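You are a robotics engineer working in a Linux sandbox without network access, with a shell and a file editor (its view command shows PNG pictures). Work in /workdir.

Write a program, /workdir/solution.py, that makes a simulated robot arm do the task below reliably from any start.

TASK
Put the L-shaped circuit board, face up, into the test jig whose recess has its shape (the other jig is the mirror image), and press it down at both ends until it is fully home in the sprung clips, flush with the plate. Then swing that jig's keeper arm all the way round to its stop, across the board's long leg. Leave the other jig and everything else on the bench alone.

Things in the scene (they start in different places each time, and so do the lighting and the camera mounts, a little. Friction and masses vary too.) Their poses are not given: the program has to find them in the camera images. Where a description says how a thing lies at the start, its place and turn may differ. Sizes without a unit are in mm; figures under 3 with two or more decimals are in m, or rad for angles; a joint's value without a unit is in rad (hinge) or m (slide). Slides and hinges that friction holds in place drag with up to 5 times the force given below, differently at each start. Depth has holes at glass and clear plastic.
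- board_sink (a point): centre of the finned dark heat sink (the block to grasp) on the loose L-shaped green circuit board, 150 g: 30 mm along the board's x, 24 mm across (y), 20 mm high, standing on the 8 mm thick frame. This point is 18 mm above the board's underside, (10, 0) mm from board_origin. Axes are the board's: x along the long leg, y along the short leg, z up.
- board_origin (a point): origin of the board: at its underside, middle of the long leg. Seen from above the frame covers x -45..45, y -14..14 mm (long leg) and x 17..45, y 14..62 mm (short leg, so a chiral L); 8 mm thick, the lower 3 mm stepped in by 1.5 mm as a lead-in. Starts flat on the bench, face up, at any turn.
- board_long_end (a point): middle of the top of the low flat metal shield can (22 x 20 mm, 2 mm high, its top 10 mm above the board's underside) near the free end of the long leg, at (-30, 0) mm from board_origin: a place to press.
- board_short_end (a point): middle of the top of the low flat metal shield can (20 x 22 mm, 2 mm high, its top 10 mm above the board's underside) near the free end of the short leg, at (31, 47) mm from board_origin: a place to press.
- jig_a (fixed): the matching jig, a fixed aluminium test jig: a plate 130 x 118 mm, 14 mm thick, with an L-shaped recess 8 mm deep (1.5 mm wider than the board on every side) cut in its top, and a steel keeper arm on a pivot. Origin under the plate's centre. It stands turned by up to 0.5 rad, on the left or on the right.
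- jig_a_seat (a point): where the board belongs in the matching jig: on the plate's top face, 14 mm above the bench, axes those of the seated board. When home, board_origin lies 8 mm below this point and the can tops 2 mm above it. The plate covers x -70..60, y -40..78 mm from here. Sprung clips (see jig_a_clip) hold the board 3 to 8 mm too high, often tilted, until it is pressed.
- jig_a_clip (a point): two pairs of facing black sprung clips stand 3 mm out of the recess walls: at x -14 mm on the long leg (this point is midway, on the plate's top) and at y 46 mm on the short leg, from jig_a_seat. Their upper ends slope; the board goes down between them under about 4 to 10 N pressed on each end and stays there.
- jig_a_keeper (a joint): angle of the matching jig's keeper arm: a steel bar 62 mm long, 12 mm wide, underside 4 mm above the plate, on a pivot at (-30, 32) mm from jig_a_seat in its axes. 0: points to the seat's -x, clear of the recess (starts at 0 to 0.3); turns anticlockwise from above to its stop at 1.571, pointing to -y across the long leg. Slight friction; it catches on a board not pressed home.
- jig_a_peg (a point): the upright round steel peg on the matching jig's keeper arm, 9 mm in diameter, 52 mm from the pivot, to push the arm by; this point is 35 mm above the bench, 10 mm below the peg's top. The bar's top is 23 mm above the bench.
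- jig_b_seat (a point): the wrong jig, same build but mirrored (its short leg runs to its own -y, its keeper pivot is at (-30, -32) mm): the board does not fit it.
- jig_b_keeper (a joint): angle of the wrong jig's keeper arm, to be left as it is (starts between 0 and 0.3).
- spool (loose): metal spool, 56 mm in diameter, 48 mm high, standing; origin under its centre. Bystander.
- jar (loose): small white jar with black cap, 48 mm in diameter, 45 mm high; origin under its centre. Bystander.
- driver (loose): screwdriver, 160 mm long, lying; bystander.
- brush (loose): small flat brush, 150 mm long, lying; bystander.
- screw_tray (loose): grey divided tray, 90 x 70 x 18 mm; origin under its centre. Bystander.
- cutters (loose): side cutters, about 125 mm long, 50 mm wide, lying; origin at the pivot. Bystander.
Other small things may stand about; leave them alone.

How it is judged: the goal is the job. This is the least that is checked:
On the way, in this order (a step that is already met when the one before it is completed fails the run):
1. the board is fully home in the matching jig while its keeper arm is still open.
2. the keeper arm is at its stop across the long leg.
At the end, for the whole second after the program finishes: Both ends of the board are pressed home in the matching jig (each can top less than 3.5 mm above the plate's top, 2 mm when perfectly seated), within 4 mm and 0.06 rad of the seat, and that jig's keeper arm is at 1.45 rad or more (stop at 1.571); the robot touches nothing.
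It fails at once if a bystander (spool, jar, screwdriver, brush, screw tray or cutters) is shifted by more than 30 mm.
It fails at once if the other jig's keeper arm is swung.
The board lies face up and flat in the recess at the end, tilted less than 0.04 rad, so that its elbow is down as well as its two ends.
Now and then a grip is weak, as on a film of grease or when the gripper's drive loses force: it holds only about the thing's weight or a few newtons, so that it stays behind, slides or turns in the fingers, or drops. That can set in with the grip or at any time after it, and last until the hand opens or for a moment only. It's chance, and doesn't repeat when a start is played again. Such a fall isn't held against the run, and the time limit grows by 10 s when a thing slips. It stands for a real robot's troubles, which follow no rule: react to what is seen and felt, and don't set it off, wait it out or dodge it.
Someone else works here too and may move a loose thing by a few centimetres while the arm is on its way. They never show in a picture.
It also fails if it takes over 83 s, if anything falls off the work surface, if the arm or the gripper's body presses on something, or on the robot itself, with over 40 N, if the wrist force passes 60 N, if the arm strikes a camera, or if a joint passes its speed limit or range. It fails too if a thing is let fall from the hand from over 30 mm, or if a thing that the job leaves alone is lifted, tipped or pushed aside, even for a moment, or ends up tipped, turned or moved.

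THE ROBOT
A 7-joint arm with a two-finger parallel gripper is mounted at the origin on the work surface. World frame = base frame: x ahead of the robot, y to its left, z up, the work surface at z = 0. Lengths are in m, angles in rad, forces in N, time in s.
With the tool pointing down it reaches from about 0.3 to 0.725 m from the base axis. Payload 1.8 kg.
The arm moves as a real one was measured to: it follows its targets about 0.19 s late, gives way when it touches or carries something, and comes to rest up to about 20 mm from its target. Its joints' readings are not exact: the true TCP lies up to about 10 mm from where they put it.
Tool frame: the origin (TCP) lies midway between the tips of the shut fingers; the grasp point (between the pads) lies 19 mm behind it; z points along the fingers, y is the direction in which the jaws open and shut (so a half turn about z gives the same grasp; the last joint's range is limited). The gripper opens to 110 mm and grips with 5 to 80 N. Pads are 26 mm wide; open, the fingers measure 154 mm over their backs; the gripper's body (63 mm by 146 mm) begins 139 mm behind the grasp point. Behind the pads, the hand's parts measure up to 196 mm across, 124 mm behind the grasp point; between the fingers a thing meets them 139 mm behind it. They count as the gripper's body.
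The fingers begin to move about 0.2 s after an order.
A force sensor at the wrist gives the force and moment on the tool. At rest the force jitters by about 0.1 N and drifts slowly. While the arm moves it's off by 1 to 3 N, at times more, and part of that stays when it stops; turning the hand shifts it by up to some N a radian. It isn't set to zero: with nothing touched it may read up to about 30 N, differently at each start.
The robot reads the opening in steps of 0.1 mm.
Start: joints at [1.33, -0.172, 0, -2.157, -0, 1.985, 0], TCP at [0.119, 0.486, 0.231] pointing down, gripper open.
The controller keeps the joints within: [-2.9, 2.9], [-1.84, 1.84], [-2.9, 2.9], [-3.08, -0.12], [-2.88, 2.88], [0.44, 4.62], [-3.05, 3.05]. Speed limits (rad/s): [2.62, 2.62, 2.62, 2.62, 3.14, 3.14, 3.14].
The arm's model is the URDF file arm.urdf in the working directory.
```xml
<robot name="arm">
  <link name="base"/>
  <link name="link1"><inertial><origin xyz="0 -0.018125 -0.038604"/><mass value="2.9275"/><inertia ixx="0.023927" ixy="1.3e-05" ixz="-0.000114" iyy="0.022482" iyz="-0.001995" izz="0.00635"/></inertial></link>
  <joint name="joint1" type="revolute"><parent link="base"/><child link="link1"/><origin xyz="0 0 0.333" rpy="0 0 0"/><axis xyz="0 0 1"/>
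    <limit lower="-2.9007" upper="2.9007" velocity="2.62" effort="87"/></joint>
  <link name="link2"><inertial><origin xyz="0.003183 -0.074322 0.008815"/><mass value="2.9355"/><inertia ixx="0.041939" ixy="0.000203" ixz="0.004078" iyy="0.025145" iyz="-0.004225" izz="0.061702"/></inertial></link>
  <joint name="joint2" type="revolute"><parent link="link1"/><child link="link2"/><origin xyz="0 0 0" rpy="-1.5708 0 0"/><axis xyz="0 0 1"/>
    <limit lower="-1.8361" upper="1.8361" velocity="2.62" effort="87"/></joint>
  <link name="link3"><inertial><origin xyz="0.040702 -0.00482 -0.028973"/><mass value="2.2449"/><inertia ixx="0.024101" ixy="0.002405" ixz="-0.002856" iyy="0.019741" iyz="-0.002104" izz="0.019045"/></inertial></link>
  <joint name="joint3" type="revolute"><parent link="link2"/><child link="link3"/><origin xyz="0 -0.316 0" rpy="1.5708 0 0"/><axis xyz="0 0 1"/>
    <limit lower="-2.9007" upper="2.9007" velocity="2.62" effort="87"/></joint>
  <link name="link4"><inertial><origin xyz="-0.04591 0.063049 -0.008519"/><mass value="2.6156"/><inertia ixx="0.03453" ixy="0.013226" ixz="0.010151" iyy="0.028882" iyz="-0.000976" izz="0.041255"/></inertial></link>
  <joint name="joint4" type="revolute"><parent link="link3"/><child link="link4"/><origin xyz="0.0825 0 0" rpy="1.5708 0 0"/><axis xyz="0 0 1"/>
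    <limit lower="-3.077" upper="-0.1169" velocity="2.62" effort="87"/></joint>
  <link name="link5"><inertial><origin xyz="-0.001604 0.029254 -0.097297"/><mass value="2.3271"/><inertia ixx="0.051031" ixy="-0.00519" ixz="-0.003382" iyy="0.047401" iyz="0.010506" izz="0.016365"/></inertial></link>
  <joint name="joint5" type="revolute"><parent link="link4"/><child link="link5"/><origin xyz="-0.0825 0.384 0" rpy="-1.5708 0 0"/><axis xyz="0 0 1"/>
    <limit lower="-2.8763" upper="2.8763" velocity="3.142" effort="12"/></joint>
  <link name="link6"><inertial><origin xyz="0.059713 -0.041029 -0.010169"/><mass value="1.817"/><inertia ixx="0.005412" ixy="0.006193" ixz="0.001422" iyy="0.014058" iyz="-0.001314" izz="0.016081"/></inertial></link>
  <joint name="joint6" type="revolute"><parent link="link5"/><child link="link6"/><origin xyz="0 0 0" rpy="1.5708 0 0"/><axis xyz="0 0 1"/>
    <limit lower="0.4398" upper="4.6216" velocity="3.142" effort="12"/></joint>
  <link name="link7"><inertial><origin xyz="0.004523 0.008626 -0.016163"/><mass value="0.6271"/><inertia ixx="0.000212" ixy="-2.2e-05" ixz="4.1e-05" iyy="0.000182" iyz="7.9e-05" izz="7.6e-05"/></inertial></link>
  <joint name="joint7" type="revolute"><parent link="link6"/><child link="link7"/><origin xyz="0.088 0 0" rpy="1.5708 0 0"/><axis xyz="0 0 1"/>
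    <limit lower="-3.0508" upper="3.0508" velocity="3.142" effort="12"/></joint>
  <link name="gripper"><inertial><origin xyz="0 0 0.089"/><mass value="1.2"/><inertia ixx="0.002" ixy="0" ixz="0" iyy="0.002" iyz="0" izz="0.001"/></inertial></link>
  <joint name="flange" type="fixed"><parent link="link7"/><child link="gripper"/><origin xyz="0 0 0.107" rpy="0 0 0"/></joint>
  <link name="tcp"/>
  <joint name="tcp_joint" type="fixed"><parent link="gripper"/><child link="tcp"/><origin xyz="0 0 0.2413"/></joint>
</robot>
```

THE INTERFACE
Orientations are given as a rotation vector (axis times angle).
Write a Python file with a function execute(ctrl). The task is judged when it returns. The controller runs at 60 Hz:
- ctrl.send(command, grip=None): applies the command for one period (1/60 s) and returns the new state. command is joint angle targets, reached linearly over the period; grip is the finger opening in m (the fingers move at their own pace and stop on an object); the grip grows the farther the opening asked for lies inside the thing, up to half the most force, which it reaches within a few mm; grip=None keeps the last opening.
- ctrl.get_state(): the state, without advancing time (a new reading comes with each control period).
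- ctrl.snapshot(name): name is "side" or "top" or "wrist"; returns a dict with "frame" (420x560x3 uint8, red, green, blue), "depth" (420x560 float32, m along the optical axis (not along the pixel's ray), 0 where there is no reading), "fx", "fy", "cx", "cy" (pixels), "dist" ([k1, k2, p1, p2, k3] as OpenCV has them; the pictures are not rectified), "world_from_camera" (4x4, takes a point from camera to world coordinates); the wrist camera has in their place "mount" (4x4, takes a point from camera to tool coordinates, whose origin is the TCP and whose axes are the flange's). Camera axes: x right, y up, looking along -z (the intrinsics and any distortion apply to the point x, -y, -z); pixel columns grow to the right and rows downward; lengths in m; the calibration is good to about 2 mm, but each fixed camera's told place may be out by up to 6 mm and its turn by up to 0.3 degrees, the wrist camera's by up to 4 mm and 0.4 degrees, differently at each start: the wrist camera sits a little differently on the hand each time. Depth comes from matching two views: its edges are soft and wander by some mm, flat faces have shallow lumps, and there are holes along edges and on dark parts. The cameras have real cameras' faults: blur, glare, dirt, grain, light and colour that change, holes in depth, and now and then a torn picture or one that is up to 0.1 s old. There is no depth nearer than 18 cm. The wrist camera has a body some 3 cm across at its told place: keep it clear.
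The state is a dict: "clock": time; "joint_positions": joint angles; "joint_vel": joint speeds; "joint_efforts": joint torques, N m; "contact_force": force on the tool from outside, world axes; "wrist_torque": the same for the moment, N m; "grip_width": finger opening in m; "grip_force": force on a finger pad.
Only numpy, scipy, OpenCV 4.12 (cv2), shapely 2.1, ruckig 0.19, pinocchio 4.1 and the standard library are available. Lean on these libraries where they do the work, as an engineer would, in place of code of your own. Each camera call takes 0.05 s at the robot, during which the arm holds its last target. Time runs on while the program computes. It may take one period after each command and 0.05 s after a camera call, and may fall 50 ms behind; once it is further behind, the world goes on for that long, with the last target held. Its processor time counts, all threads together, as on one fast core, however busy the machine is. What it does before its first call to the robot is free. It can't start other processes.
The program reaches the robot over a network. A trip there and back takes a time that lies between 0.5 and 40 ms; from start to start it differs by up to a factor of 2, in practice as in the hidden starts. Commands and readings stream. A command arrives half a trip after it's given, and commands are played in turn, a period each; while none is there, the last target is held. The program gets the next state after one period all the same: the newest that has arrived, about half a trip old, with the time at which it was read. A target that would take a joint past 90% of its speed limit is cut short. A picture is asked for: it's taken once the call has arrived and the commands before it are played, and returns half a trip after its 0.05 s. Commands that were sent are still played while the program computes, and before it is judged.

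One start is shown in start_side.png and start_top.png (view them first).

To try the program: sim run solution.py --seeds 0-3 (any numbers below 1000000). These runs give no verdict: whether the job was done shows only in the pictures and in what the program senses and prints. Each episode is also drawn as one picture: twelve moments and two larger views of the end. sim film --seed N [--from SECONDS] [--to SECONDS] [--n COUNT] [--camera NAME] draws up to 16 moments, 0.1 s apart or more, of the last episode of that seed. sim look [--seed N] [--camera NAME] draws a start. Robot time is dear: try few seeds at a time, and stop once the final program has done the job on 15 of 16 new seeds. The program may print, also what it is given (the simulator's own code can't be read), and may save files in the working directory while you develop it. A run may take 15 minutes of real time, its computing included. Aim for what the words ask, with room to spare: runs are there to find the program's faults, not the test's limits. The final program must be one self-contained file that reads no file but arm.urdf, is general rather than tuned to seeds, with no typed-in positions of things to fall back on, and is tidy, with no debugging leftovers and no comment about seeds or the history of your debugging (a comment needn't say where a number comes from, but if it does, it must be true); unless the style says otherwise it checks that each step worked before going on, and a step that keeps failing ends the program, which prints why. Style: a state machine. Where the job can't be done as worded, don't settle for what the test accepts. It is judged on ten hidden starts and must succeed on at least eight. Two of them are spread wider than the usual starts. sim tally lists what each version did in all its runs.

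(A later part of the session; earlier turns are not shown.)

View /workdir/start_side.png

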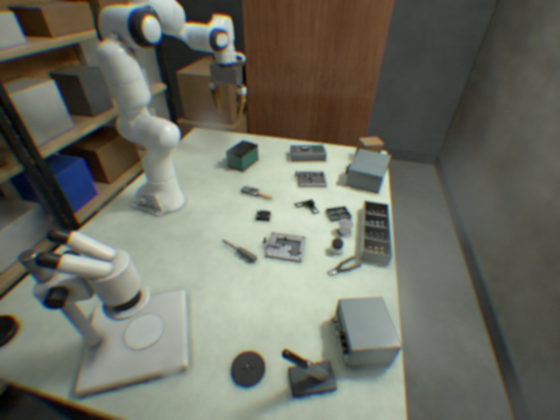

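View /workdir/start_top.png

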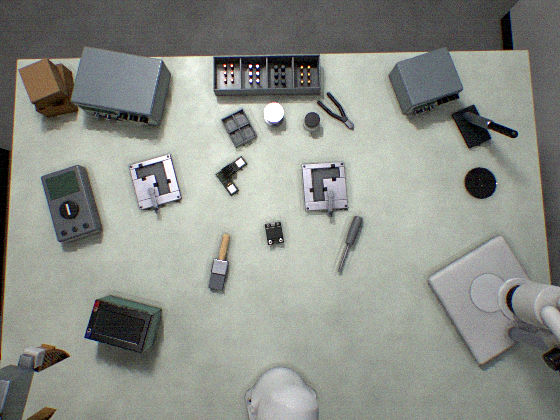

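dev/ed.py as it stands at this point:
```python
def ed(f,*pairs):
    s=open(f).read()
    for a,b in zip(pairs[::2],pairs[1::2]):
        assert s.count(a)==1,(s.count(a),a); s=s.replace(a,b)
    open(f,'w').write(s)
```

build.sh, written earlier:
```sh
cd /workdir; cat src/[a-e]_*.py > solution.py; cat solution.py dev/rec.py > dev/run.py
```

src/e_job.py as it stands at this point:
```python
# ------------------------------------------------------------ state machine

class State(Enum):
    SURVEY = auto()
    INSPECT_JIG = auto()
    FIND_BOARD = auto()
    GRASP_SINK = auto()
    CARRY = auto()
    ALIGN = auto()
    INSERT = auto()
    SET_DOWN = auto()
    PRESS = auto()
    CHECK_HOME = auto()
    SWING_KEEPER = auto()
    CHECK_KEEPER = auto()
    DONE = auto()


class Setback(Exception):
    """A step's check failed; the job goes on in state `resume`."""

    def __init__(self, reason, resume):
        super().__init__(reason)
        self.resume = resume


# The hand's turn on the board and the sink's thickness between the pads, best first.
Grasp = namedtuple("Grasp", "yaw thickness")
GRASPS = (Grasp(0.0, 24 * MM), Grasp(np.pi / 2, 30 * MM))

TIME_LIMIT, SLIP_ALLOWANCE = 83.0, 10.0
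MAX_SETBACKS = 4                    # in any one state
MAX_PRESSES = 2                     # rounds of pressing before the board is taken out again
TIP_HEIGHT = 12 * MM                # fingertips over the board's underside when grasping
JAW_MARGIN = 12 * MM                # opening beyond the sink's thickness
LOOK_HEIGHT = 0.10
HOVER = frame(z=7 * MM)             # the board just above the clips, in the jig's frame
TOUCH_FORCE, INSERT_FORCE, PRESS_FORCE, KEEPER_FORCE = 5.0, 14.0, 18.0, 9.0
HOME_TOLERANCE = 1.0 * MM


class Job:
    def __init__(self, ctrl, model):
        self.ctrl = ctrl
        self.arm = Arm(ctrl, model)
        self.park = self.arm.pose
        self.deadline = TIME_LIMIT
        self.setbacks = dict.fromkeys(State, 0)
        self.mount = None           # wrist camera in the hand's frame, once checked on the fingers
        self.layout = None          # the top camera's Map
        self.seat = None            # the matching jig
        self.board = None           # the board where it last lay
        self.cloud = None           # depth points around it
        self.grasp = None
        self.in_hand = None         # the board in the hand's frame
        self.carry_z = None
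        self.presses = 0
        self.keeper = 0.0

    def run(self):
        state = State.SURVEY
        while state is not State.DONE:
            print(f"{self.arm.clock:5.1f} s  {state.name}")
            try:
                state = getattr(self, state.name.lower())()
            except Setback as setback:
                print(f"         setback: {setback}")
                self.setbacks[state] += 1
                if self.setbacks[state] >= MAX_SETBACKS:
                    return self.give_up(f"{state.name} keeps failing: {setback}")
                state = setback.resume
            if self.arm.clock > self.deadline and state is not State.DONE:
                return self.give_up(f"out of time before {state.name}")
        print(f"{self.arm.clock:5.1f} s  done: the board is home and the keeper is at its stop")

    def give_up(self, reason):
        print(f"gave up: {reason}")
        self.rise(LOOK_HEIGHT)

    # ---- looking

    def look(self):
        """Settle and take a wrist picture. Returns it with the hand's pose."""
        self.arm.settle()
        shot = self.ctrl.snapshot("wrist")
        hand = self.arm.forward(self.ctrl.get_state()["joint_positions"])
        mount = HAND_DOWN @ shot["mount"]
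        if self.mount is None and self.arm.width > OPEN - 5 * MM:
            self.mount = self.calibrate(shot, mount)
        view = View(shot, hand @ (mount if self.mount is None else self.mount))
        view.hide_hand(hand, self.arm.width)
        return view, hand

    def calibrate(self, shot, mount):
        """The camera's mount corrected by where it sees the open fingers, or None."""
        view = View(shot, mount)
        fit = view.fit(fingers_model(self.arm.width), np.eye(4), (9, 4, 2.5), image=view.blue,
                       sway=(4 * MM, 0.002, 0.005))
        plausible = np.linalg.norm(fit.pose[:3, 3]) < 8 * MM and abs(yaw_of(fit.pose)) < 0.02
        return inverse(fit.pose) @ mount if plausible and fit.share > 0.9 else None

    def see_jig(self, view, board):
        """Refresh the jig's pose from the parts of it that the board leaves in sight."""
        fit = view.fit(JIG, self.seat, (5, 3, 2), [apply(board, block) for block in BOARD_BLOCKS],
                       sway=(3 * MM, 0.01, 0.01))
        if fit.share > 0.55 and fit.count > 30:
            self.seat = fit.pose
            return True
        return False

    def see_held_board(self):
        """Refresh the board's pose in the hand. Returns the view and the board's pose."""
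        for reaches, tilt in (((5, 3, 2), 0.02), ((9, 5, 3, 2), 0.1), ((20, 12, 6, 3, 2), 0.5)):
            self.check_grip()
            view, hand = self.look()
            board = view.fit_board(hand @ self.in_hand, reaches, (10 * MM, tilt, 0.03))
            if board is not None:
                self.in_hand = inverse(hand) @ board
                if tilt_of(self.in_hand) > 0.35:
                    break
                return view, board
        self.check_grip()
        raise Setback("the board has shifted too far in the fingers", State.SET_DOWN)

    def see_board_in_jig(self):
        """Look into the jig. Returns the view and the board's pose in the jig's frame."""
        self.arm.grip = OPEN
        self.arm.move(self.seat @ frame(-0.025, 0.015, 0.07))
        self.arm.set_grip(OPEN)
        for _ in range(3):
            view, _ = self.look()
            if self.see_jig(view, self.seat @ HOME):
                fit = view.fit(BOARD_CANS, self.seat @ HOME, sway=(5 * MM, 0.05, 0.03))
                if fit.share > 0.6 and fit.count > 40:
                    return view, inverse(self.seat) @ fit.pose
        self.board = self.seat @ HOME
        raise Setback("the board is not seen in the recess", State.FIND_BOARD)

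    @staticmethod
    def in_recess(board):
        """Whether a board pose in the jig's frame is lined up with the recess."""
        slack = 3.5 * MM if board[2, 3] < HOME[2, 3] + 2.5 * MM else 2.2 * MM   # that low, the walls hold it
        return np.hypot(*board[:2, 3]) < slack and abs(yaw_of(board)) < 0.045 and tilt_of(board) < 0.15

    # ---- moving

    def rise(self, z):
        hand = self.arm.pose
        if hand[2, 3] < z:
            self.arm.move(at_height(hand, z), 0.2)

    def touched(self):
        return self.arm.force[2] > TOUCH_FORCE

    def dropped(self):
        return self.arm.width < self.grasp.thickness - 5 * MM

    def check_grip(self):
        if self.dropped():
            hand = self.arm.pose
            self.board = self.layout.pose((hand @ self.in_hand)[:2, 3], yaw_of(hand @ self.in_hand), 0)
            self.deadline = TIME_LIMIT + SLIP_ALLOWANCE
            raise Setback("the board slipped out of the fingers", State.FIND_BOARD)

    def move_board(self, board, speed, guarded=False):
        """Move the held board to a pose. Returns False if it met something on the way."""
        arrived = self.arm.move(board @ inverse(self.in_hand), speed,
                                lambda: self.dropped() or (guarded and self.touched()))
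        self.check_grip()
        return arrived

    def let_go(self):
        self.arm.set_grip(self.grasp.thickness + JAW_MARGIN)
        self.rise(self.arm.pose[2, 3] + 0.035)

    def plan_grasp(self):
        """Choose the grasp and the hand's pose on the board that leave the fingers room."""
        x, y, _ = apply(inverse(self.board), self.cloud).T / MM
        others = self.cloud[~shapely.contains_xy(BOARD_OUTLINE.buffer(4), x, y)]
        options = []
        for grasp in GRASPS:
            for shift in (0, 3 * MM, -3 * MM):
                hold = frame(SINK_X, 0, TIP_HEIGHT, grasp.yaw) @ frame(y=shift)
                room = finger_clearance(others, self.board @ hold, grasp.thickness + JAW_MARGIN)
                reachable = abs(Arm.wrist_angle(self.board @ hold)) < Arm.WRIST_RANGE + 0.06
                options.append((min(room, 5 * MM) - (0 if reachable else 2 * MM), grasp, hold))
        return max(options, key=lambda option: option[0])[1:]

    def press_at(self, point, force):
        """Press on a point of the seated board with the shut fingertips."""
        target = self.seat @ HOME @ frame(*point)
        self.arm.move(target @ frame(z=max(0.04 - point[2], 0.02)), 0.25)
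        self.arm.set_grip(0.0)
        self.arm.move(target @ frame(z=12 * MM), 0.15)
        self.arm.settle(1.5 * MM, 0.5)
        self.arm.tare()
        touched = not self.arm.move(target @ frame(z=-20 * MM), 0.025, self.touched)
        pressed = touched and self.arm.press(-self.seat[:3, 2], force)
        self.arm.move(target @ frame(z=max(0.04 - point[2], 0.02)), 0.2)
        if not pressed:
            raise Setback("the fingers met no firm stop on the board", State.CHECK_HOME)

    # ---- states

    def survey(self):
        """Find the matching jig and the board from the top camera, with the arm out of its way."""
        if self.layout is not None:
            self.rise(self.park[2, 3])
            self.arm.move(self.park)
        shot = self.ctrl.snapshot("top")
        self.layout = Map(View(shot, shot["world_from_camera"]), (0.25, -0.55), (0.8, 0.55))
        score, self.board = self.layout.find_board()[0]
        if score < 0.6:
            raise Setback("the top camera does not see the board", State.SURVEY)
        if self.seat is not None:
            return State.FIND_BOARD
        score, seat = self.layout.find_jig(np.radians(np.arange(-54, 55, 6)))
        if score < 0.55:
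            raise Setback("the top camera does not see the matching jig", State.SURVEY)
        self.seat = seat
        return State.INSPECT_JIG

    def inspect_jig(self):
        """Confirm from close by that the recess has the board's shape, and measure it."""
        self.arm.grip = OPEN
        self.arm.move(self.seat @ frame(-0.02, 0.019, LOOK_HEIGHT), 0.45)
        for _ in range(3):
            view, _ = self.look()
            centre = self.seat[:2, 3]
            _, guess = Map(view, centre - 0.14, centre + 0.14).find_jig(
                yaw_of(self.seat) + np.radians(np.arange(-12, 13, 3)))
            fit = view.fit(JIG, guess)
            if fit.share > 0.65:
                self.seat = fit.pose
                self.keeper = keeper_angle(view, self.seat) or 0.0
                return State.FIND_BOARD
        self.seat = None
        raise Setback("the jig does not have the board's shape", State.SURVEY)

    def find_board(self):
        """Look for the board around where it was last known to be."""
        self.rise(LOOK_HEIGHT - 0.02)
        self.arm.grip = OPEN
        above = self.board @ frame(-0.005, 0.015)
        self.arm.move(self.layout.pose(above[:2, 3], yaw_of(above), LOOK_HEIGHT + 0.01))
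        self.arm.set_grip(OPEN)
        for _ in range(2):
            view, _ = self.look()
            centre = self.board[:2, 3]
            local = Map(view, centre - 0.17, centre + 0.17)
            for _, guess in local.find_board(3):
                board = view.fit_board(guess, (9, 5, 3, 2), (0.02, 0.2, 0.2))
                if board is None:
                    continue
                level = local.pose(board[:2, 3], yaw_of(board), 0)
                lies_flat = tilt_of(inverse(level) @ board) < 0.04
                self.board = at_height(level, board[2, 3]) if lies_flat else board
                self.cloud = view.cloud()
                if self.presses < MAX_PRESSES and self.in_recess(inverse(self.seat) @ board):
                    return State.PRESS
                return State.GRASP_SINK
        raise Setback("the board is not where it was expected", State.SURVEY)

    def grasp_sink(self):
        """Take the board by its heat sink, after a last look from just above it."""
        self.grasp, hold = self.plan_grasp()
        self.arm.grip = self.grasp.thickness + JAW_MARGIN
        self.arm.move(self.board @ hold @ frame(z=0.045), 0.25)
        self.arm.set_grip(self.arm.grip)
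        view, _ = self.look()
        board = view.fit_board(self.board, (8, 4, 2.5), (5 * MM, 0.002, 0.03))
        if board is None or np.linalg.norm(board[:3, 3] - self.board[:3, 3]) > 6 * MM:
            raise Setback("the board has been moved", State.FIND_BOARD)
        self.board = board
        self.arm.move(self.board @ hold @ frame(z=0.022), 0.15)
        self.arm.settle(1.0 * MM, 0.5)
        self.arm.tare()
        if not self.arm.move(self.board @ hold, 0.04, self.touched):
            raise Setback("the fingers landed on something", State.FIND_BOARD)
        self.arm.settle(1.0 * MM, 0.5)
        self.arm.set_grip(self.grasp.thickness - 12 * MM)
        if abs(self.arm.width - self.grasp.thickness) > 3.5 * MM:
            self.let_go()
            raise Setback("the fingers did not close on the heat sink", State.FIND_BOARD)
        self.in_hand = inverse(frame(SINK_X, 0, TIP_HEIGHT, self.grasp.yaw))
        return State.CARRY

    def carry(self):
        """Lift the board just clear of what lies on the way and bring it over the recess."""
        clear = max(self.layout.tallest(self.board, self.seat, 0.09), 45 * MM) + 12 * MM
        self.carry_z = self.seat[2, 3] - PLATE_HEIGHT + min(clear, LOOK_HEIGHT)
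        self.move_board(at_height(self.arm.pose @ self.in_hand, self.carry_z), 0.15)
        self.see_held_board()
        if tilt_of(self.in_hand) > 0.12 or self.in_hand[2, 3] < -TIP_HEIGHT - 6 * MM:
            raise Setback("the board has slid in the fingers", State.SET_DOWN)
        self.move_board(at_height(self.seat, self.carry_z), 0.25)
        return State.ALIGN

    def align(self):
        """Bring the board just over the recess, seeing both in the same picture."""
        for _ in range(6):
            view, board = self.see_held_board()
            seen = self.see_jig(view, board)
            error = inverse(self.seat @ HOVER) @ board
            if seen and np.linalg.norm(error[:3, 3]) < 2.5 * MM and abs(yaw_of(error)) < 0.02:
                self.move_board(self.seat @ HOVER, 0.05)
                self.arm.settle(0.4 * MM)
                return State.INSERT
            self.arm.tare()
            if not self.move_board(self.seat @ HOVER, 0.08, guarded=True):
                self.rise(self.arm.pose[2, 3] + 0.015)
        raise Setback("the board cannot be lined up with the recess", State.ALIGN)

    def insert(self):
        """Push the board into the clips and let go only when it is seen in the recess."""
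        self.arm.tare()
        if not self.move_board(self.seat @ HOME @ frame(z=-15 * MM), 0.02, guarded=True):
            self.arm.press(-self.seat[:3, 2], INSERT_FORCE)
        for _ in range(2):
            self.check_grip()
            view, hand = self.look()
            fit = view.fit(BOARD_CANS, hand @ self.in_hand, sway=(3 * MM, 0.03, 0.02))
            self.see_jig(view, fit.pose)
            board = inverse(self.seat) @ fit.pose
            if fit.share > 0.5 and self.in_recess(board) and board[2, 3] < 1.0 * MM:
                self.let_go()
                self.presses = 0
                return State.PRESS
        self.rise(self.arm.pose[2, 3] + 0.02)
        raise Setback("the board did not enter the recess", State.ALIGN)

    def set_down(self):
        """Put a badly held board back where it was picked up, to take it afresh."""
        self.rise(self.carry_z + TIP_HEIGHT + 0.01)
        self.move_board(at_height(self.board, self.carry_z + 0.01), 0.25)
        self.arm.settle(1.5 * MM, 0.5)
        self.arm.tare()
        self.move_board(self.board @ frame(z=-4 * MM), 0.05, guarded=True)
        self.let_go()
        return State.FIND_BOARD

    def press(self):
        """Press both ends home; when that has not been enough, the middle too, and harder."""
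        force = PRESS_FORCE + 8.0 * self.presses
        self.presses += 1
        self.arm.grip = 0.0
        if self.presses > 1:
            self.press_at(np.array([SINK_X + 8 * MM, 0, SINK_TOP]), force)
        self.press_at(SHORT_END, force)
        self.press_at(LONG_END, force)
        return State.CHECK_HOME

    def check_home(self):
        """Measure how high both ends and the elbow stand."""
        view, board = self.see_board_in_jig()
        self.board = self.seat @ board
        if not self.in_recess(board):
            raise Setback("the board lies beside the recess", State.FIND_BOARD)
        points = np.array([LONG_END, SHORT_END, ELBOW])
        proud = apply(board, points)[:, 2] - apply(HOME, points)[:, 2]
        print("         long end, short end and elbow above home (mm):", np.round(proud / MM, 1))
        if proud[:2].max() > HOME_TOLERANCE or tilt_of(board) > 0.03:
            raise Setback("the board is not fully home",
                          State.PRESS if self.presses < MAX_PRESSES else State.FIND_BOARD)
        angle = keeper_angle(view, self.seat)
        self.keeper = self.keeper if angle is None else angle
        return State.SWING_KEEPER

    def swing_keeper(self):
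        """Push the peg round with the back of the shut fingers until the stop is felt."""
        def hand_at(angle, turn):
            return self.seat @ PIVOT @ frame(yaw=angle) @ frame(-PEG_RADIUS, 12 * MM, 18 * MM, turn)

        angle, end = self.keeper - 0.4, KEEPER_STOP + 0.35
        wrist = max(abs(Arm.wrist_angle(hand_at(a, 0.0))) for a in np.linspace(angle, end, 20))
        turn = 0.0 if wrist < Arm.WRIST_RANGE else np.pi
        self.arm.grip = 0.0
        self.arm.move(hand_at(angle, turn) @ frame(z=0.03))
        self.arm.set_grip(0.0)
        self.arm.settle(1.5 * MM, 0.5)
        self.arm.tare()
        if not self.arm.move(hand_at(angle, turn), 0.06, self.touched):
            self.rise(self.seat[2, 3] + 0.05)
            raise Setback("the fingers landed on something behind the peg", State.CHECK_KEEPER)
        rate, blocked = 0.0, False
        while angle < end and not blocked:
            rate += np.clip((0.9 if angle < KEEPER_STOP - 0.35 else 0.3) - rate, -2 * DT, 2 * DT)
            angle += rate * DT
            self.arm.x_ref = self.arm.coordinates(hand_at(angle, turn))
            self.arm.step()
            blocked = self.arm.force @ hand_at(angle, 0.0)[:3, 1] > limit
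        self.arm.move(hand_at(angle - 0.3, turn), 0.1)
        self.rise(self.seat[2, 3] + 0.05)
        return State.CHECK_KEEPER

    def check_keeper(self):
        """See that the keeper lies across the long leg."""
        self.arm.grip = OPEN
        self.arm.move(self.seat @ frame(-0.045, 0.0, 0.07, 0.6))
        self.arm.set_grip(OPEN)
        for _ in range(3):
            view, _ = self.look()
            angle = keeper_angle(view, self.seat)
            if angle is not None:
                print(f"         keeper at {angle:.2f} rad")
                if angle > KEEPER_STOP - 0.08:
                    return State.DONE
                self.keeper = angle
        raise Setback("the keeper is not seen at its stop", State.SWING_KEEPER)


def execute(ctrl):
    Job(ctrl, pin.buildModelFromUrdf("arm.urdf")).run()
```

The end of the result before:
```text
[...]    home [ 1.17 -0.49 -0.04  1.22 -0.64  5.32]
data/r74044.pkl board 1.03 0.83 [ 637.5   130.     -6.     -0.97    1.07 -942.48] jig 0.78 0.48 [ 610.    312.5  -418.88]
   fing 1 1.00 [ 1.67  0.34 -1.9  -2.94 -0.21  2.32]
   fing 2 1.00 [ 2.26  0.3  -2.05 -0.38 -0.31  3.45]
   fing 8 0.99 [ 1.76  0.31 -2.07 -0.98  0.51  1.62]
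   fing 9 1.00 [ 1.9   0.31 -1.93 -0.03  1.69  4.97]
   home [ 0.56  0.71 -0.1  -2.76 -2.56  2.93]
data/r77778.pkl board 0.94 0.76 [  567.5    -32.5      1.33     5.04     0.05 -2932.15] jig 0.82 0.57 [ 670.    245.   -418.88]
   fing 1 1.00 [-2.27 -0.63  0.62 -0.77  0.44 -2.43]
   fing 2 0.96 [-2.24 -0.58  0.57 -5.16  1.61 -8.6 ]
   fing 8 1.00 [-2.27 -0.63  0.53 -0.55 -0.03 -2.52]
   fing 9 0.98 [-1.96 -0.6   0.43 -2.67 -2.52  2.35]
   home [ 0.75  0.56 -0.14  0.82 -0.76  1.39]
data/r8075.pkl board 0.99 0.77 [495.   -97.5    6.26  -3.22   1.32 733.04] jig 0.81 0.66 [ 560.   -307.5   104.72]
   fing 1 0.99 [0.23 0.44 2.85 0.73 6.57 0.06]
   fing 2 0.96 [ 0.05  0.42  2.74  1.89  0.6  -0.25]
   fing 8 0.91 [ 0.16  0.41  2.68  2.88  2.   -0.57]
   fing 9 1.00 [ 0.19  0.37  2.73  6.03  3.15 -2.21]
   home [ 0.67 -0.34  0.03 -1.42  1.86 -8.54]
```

```bash
cd /workdir; python - <<'E'
import sys;sys.path.insert(0,'dev');from ed import ed
ed('src/e_job.py','''        score, self.board = self.layout.find_board()[0]
''','''        candidates = self.layout.find_board(3)
        if self.board is not None:      # the wrist camera has just looked there in vain
            candidates.sort(key=lambda found: -found[0] + 0.15 * (
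                np.linalg.norm((found[1] - self.board)[:2, 3]) < 0.04))
        score, self.board = candidates[0]
''',"        self.seat = None\n        raise","        self.seat = self.board = None\n        raise")
E
sh dev/build.sh; sim run dev/run.py --seeds 1 | grep -v FING; sim run dev/run.py --seeds 5-9 | grep -v FING
```

```text
seed 1: ran (47.59 s, 1.43 s of it while the program computed)
  peaks (forces smoothed over 0.04 s; joint_speed as a share of its limit): {'wrist_N': 20.15, 'joint_speed': 0.57}
  printed:
      0.0 s  SURVEY
      0.0 s  INSPECT_JIG
               fit 1 JIG 0.94 373 moved [ 0.2  0.5 -0.2] [ 1. -1. 10.]
      4.5 s  FIND_BOARD
               fit 2 BOARD 0.90 255 moved [-0.8 -1.4 -0.2] [  3.   2. -30.]
      8.3 s  GRASP_SINK
               fit 3 BOARD 0.89 199 moved [ 0.1 -1.9 -0.2] [-1.  2.  1.]
     13.0 s  CARRY
               fit 4 BOARD 0.91 190 moved [ 0.3 -0.9 -0.2] [6. 6. 3.]
     17.3 s  ALIGN
               fit 5 BOARD 0.74 157 moved [-0.5  0.6 -0.5] [ 2. -6. -8.]
               fit 5 CANS 1.00 106 moved [-0.6  0.6 -0.1] [ -5.  -6. -11.]
               fit 5 JIG 0.83 145 moved [ 2.8 -2.2 -2.1] [ 2.  4. -2.]
               fit 6 BOARD 0.62 132 moved [ 0.2 -0.1 -0.2] [-1. -8.  2.]
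               fit 6 CANS 1.00 106 moved [-0.1  0.   0.1] [-0.  1. -0.]
               fit 6 JIG 0.78 144 moved [ 0.4  0.6 -0.1] [ 1. -3.  1.]
     21.0 s  INSERT
               fit 7 CANS 0.97 103 moved [ 0.1  0.2 -0. ] [16.  2.  1.]
               fit 7 JIG 0.87 139 moved [ 0.   0.2 -0.5] [ 7.  1. -2.]
     25.6 s  PRESS
     35.9 s  CHECK_HOME
               fit 8 JIG 0.93 236 moved [-1.  -1.2  0.6] [-8. -6.  2.]
               fit 8 CANS 1.00 152 moved [ 0.8 -0.5 -0.1] [ 5.  3. -0.]
             long end, short end and elbow above home (mm): [ 0.   0.1 -0.2]
     37.0 s  SWING_KEEPER
     44.1 s  CHECK_KEEPER
             keeper at 1.60 rad
     46.1 s  done: the board is home and the keeper is at its stop
    rec /workdir/data/r63484.pkl
seed 1 drawn, picture: /workdir/pics/film_8_1.png
1 run
seed 5: ran (43.8 s, 1.39 s of it while the program computed)
  peaks (forces smoothed over 0.04 s; joint_speed as a share of its limit): {'wrist_N': 20.47, 'joint_speed': 0.64}
  printed:
      0.0 s  SURVEY
      0.0 s  INSPECT_JIG
               fit 1 JIG 0.93 372 moved [ 0.2 -0.   0. ] [ -0.  -0. -28.]
      4.8 s  FIND_BOARD
               fit 2 BOARD 0.99 283 moved [ 0.7 -0.7 -0.3] [ 4.  3. 25.]
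      7.5 s  GRASP_SINK
               fit 3 BOARD 1.00 283 moved [-0.9 -0.5 -0.3] [ 2. -3.  1.]
     11.3 s  CARRY
               fit 4 BOARD 0.92 227 moved [-0.4 -0.2  0.1] [ 4. -2. -3.]
     14.9 s  ALIGN
               fit 5 BOARD 0.94 232 moved [-0.3  0.2 -0.4] [ -6. -20.  -0.]
               fit 5 JIG 0.94 118 moved [ 1.   1.4 -0.6] [-1. -8.  2.]
               fit 6 BOARD 0.78 193 moved [ 0.2 -0.   0.2] [-1.  9.  4.]
               fit 6 JIG 0.93 90 moved [-0.5  0.7  0.3] [ 1.  4. -0.]
     18.8 s  INSERT
               fit 7 CANS 1.00 152 moved [0.2 0.1 0.1] [ 6. -1. -1.]
               fit 7 JIG 0.92 93 moved [-0.3  0.3 -0.1] [-0. -1.  1.]
     23.5 s  PRESS
     33.0 s  CHECK_HOME
               fit 8 JIG 0.91 264 moved [ 0.1 -1.7  0.6] [ 2.  2. -1.]
               fit 8 CANS 1.00 152 moved [ 0.8 -0.2 -0.2] [ 6.  5. -1.]
             long end, short end and elbow above home (mm): [-0.  -0.  -0.5]
     34.1 s  SWING_KEEPER
     41.0 s  CHECK_KEEPER
             keeper at 1.62 rad
     42.4 s  done: the board is home and the keeper is at its stop
    rec /workdir/data/r63017.pkl
seed 6: ran (41.29 s, 1.45 s of it while the program computed)
  peaks (forces smoothed over 0.04 s; joint_speed as a share of its limit): {'wrist_N': 20.07, 'joint_speed': 0.62}
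  printed:
      0.0 s  SURVEY
      0.0 s  INSPECT_JIG
               fit 1 JIG 0.91 361 moved [-2.1  1.   0.1] [  1.  -0. -41.]
      3.5 s  FIND_BOARD
               fit 2 BOARD 1.00 284 moved [-0.2  1.  -0.2] [ 5.  5. -2.]
      6.8 s  GRASP_SINK
               fit 3 BOARD 0.99 281 moved [ 1.  -1.   0.5] [0. 0. 1.]
     10.6 s  CARRY
               fit 4 BOARD 0.94 234 moved [0.7 0.2 0.4] [-1.  3. -0.]
     14.4 s  ALIGN
               fit 5 BOARD 0.87 216 moved [-0.3 -0.2  0.2] [ 2.  7. -0.]
               fit 5 JIG 0.90 109 moved [-0.1  1.5 -0.2] [ 1.  2. -1.]
               fit 6 BOARD 0.80 198 moved [ 0.1 -0.1  0. ] [-1. -1.  1.]
               fit 6 JIG 0.88 89 moved [-0.9  0.6  0.1] [ 2. -1. -0.]
     17.0 s  INSERT
               fit 7 CANS 1.00 152 moved [-0.4  0.1 -0. ] [4. 7. 1.]
               fit 7 JIG 0.91 87 moved [-0.2  0.2  0.1] [-1.  1.  1.]
     21.4 s  PRESS
     30.7 s  CHECK_HOME
               fit 8 JIG 0.84 241 moved [ 0.7 -2.   0.1] [-3. -0. -0.]
               fit 8 CANS 1.00 152 moved [ 0.3  0.5 -0.1] [ 6.  3. -3.]
             long end, short end and elbow above home (mm): [ 0.   0.1 -0.3]
     31.6 s  SWING_KEEPER
     38.4 s  CHECK_KEEPER
             keeper at 1.61 rad
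     39.8 s  done: the board is home and the keeper is at its stop
    rec /workdir/data/r34683.pkl
seed 7: ran (42.94 s, 1.43 s of it while the program computed)
  peaks (forces smoothed over 0.04 s; joint_speed as a share of its limit): {'wrist_N': 20.02, 'joint_speed': 0.58}
  printed:
      0.0 s  SURVEY
      0.0 s  INSPECT_JIG
               fit 1 JIG 0.88 352 moved [-1.   0.  -0.1] [ -0.  -3. -31.]
      5.0 s  FIND_BOARD
               fit 2 BOARD 0.99 282 moved [ 2.1  0.7 -0.1] [-3.  0. 51.]
      7.7 s  GRASP_SINK
               fit 3 BOARD 1.00 283 moved [-0.4  0.7 -0.6] [ 1. -4.  1.]
     11.6 s  CARRY
               fit 4 BOARD 0.86 209 moved [-0.8 -0.2 -0.1] [ -4. -13.  -2.]
     14.8 s  ALIGN
               fit 5 BOARD 0.84 204 moved [0.2 0.1 0. ] [ 9. 13. -0.]
               fit 5 JIG 0.93 112 moved [0.6 1.2 0. ] [-2.  5. -0.]
               fit 6 BOARD 0.77 188 moved [ 0.1 -0.   0.2] [-5. -1.  1.]
               fit 6 JIG 0.92 91 moved [-0.   1.  -0.2] [ 2. -3.  0.]
     17.7 s  INSERT
               fit 7 CANS 1.00 144 moved [ 0.1  0.1 -0.3] [  6. -10.   0.]
               fit 7 JIG 0.88 85 moved [-0.2  0.3 -0.4] [ 3. -5.  0.]
     22.4 s  PRESS
     31.8 s  CHECK_HOME
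               fit 8 JIG 0.85 247 moved [ 0.  -1.9  0.6] [-3.  2.  2.]
               fit 8 CANS 1.00 152 moved [ 0.7 -0.3 -0. ] [2. 4. 1.]
             long end, short end and elbow above home (mm): [ 0.1 -0.  -0.2]
     33.0 s  SWING_KEEPER
     40.1 s  CHECK_KEEPER
             keeper at 1.60 rad
     41.5 s  done: the board is home and the keeper is at its stop
    rec /workdir/data/r31447.pkl
seed 8: ran (42.69 s, 1.35 s of it while the program computed)
  peaks (forces smoothed over 0.04 s; joint_speed as a share of its limit): {'wrist_N': 20.11, 'joint_speed': 0.48}; upsets: ['board was moved 16 mm at 5.3 s']
  printed:
      0.0 s  SURVEY
      0.0 s  INSPECT_JIG
               fit 1 JIG 0.96 383 moved [ 1.3 -0.3  0. ] [-0.  1. 14.]
      3.9 s  FIND_BOARD
               fit 2 BOARD 0.98 278 moved [-1.3  0.3 -0.3] [  5.   5. -38.]
      6.7 s  GRASP_SINK
               fit 3 BOARD 0.98 275 moved [-1.2 -1.  -0.2] [ 1. -1.  3.]
     10.6 s  CARRY
               fit 4 BOARD 1.00 245 moved [-0.8 -0.1  0.2] [ 1. -5.  3.]
     14.2 s  ALIGN
               fit 5 BOARD 0.93 223 moved [-0.1 -0.1  0.1] [-1.  3.  0.]
               fit 5 JIG 1.00 119 moved [ 0.   1.1 -0.5] [-1. -4.  0.]
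               fit 6 BOARD 0.79 191 moved [0.  0.  0.1] [ 4.  5. -1.]
               fit 6 JIG 0.93 90 moved [-0.6  0.5 -0. ] [ 3. -5.  2.]
     17.2 s  INSERT
               fit 7 CANS 1.00 132 moved [-0.  -0.  -3.7] [ 5. 11.  4.]
               fit 7 JIG 0.93 88 moved [-0.3  0.2 -0.1] [-1.  1.  0.]
     21.6 s  PRESS
     31.1 s  CHECK_HOME
               fit 8 JIG 0.96 244 moved [ 0.5 -0.9  0.7] [ 1.  7. -2.]
               fit 8 CANS 1.00 152 moved [ 1.  -0.  -0.1] [4. 4. 7.]
             long end, short end and elbow above home (mm): [ 0.  -0.  -0.3]
     32.2 s  SWING_KEEPER
     39.8 s  CHECK_KEEPER
             keeper at 1.60 rad
     41.2 s  done: the board is home and the keeper is at its stop
    rec /workdir/data/r83012.pkl
seed 9: ran (41.69 s, 1.49 s of it while the program computed)
  peaks (forces smoothed over 0.04 s; joint_speed as a share of its limit): {'wrist_N': 20.13, 'joint_speed': 0.62}; upsets: ['board was moved 22 mm at 5.6 s']
  printed:
      0.0 s  SURVEY
      0.0 s  INSPECT_JIG
               fit 1 JIG 0.91 364 moved [ 1.1 -0.2 -0. ] [ 1.  0. -3.]
      4.7 s  FIND_BOARD
               fit 2 BOARD 0.90 255 moved [ 1.9  0.3 -0.3] [ 5.  6. 25.]
      7.1 s  GRASP_SINK
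               fit 3 BOARD 0.91 256 moved [ 1.3  0.1 -0.2] [ 2. -1. -0.]
     10.9 s  CARRY
               fit 4 BOARD 0.90 222 moved [ 0.9 -0.  -0.1] [ -4. -12.   0.]
     14.2 s  ALIGN
               fit 5 BOARD 0.91 223 moved [-0.5  0.2 -0.3] [ 6. -6. -2.]
               fit 5 JIG 0.94 120 moved [ 1.4  1.1 -0.3] [-0. -1. -2.]
               fit 6 BOARD 0.84 208 moved [ 0.3 -0.1  0.3] [-3.  6.  2.]
               fit 6 JIG 0.87 120 moved [ 0.6  0.3 -0.3] [ 0. -9.  4.]
     17.0 s  INSERT
               fit 7 CANS 1.00 151 moved [0.1 0.1 0. ] [ 2. -5. -2.]
               fit 7 JIG 0.92 101 moved [-0.4  0.7 -0.1] [-1. -3. -1.]
     21.1 s  PRESS
     30.6 s  CHECK_HOME
               fit 8 JIG 0.91 279 moved [-1.2 -1.6  0.6] [ 1.  9. -0.]
               fit 8 CANS 1.00 152 moved [ 1.3 -0.8 -0.1] [6. 4. 3.]
             long end, short end and elbow above home (mm): [-0.   0.  -0.4]
     31.8 s  SWING_KEEPER
     38.8 s  CHECK_KEEPER
             keeper at 1.60 rad
     40.2 s  done: the board is home and the keeper is at its stop
    rec /workdir/data/r67143.pkl
seed 5 drawn, picture: /workdir/pics/film_13_5.png
seed 6 drawn, picture: /workdir/pics/film_13_6.png
seed 7 drawn, picture: /workdir/pics/film_13_7.png
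seed 8 drawn, picture: /workdir/pics/film_13_8.png
seed 9 drawn, picture: /workdir/pics/film_13_9.png
5 run
```

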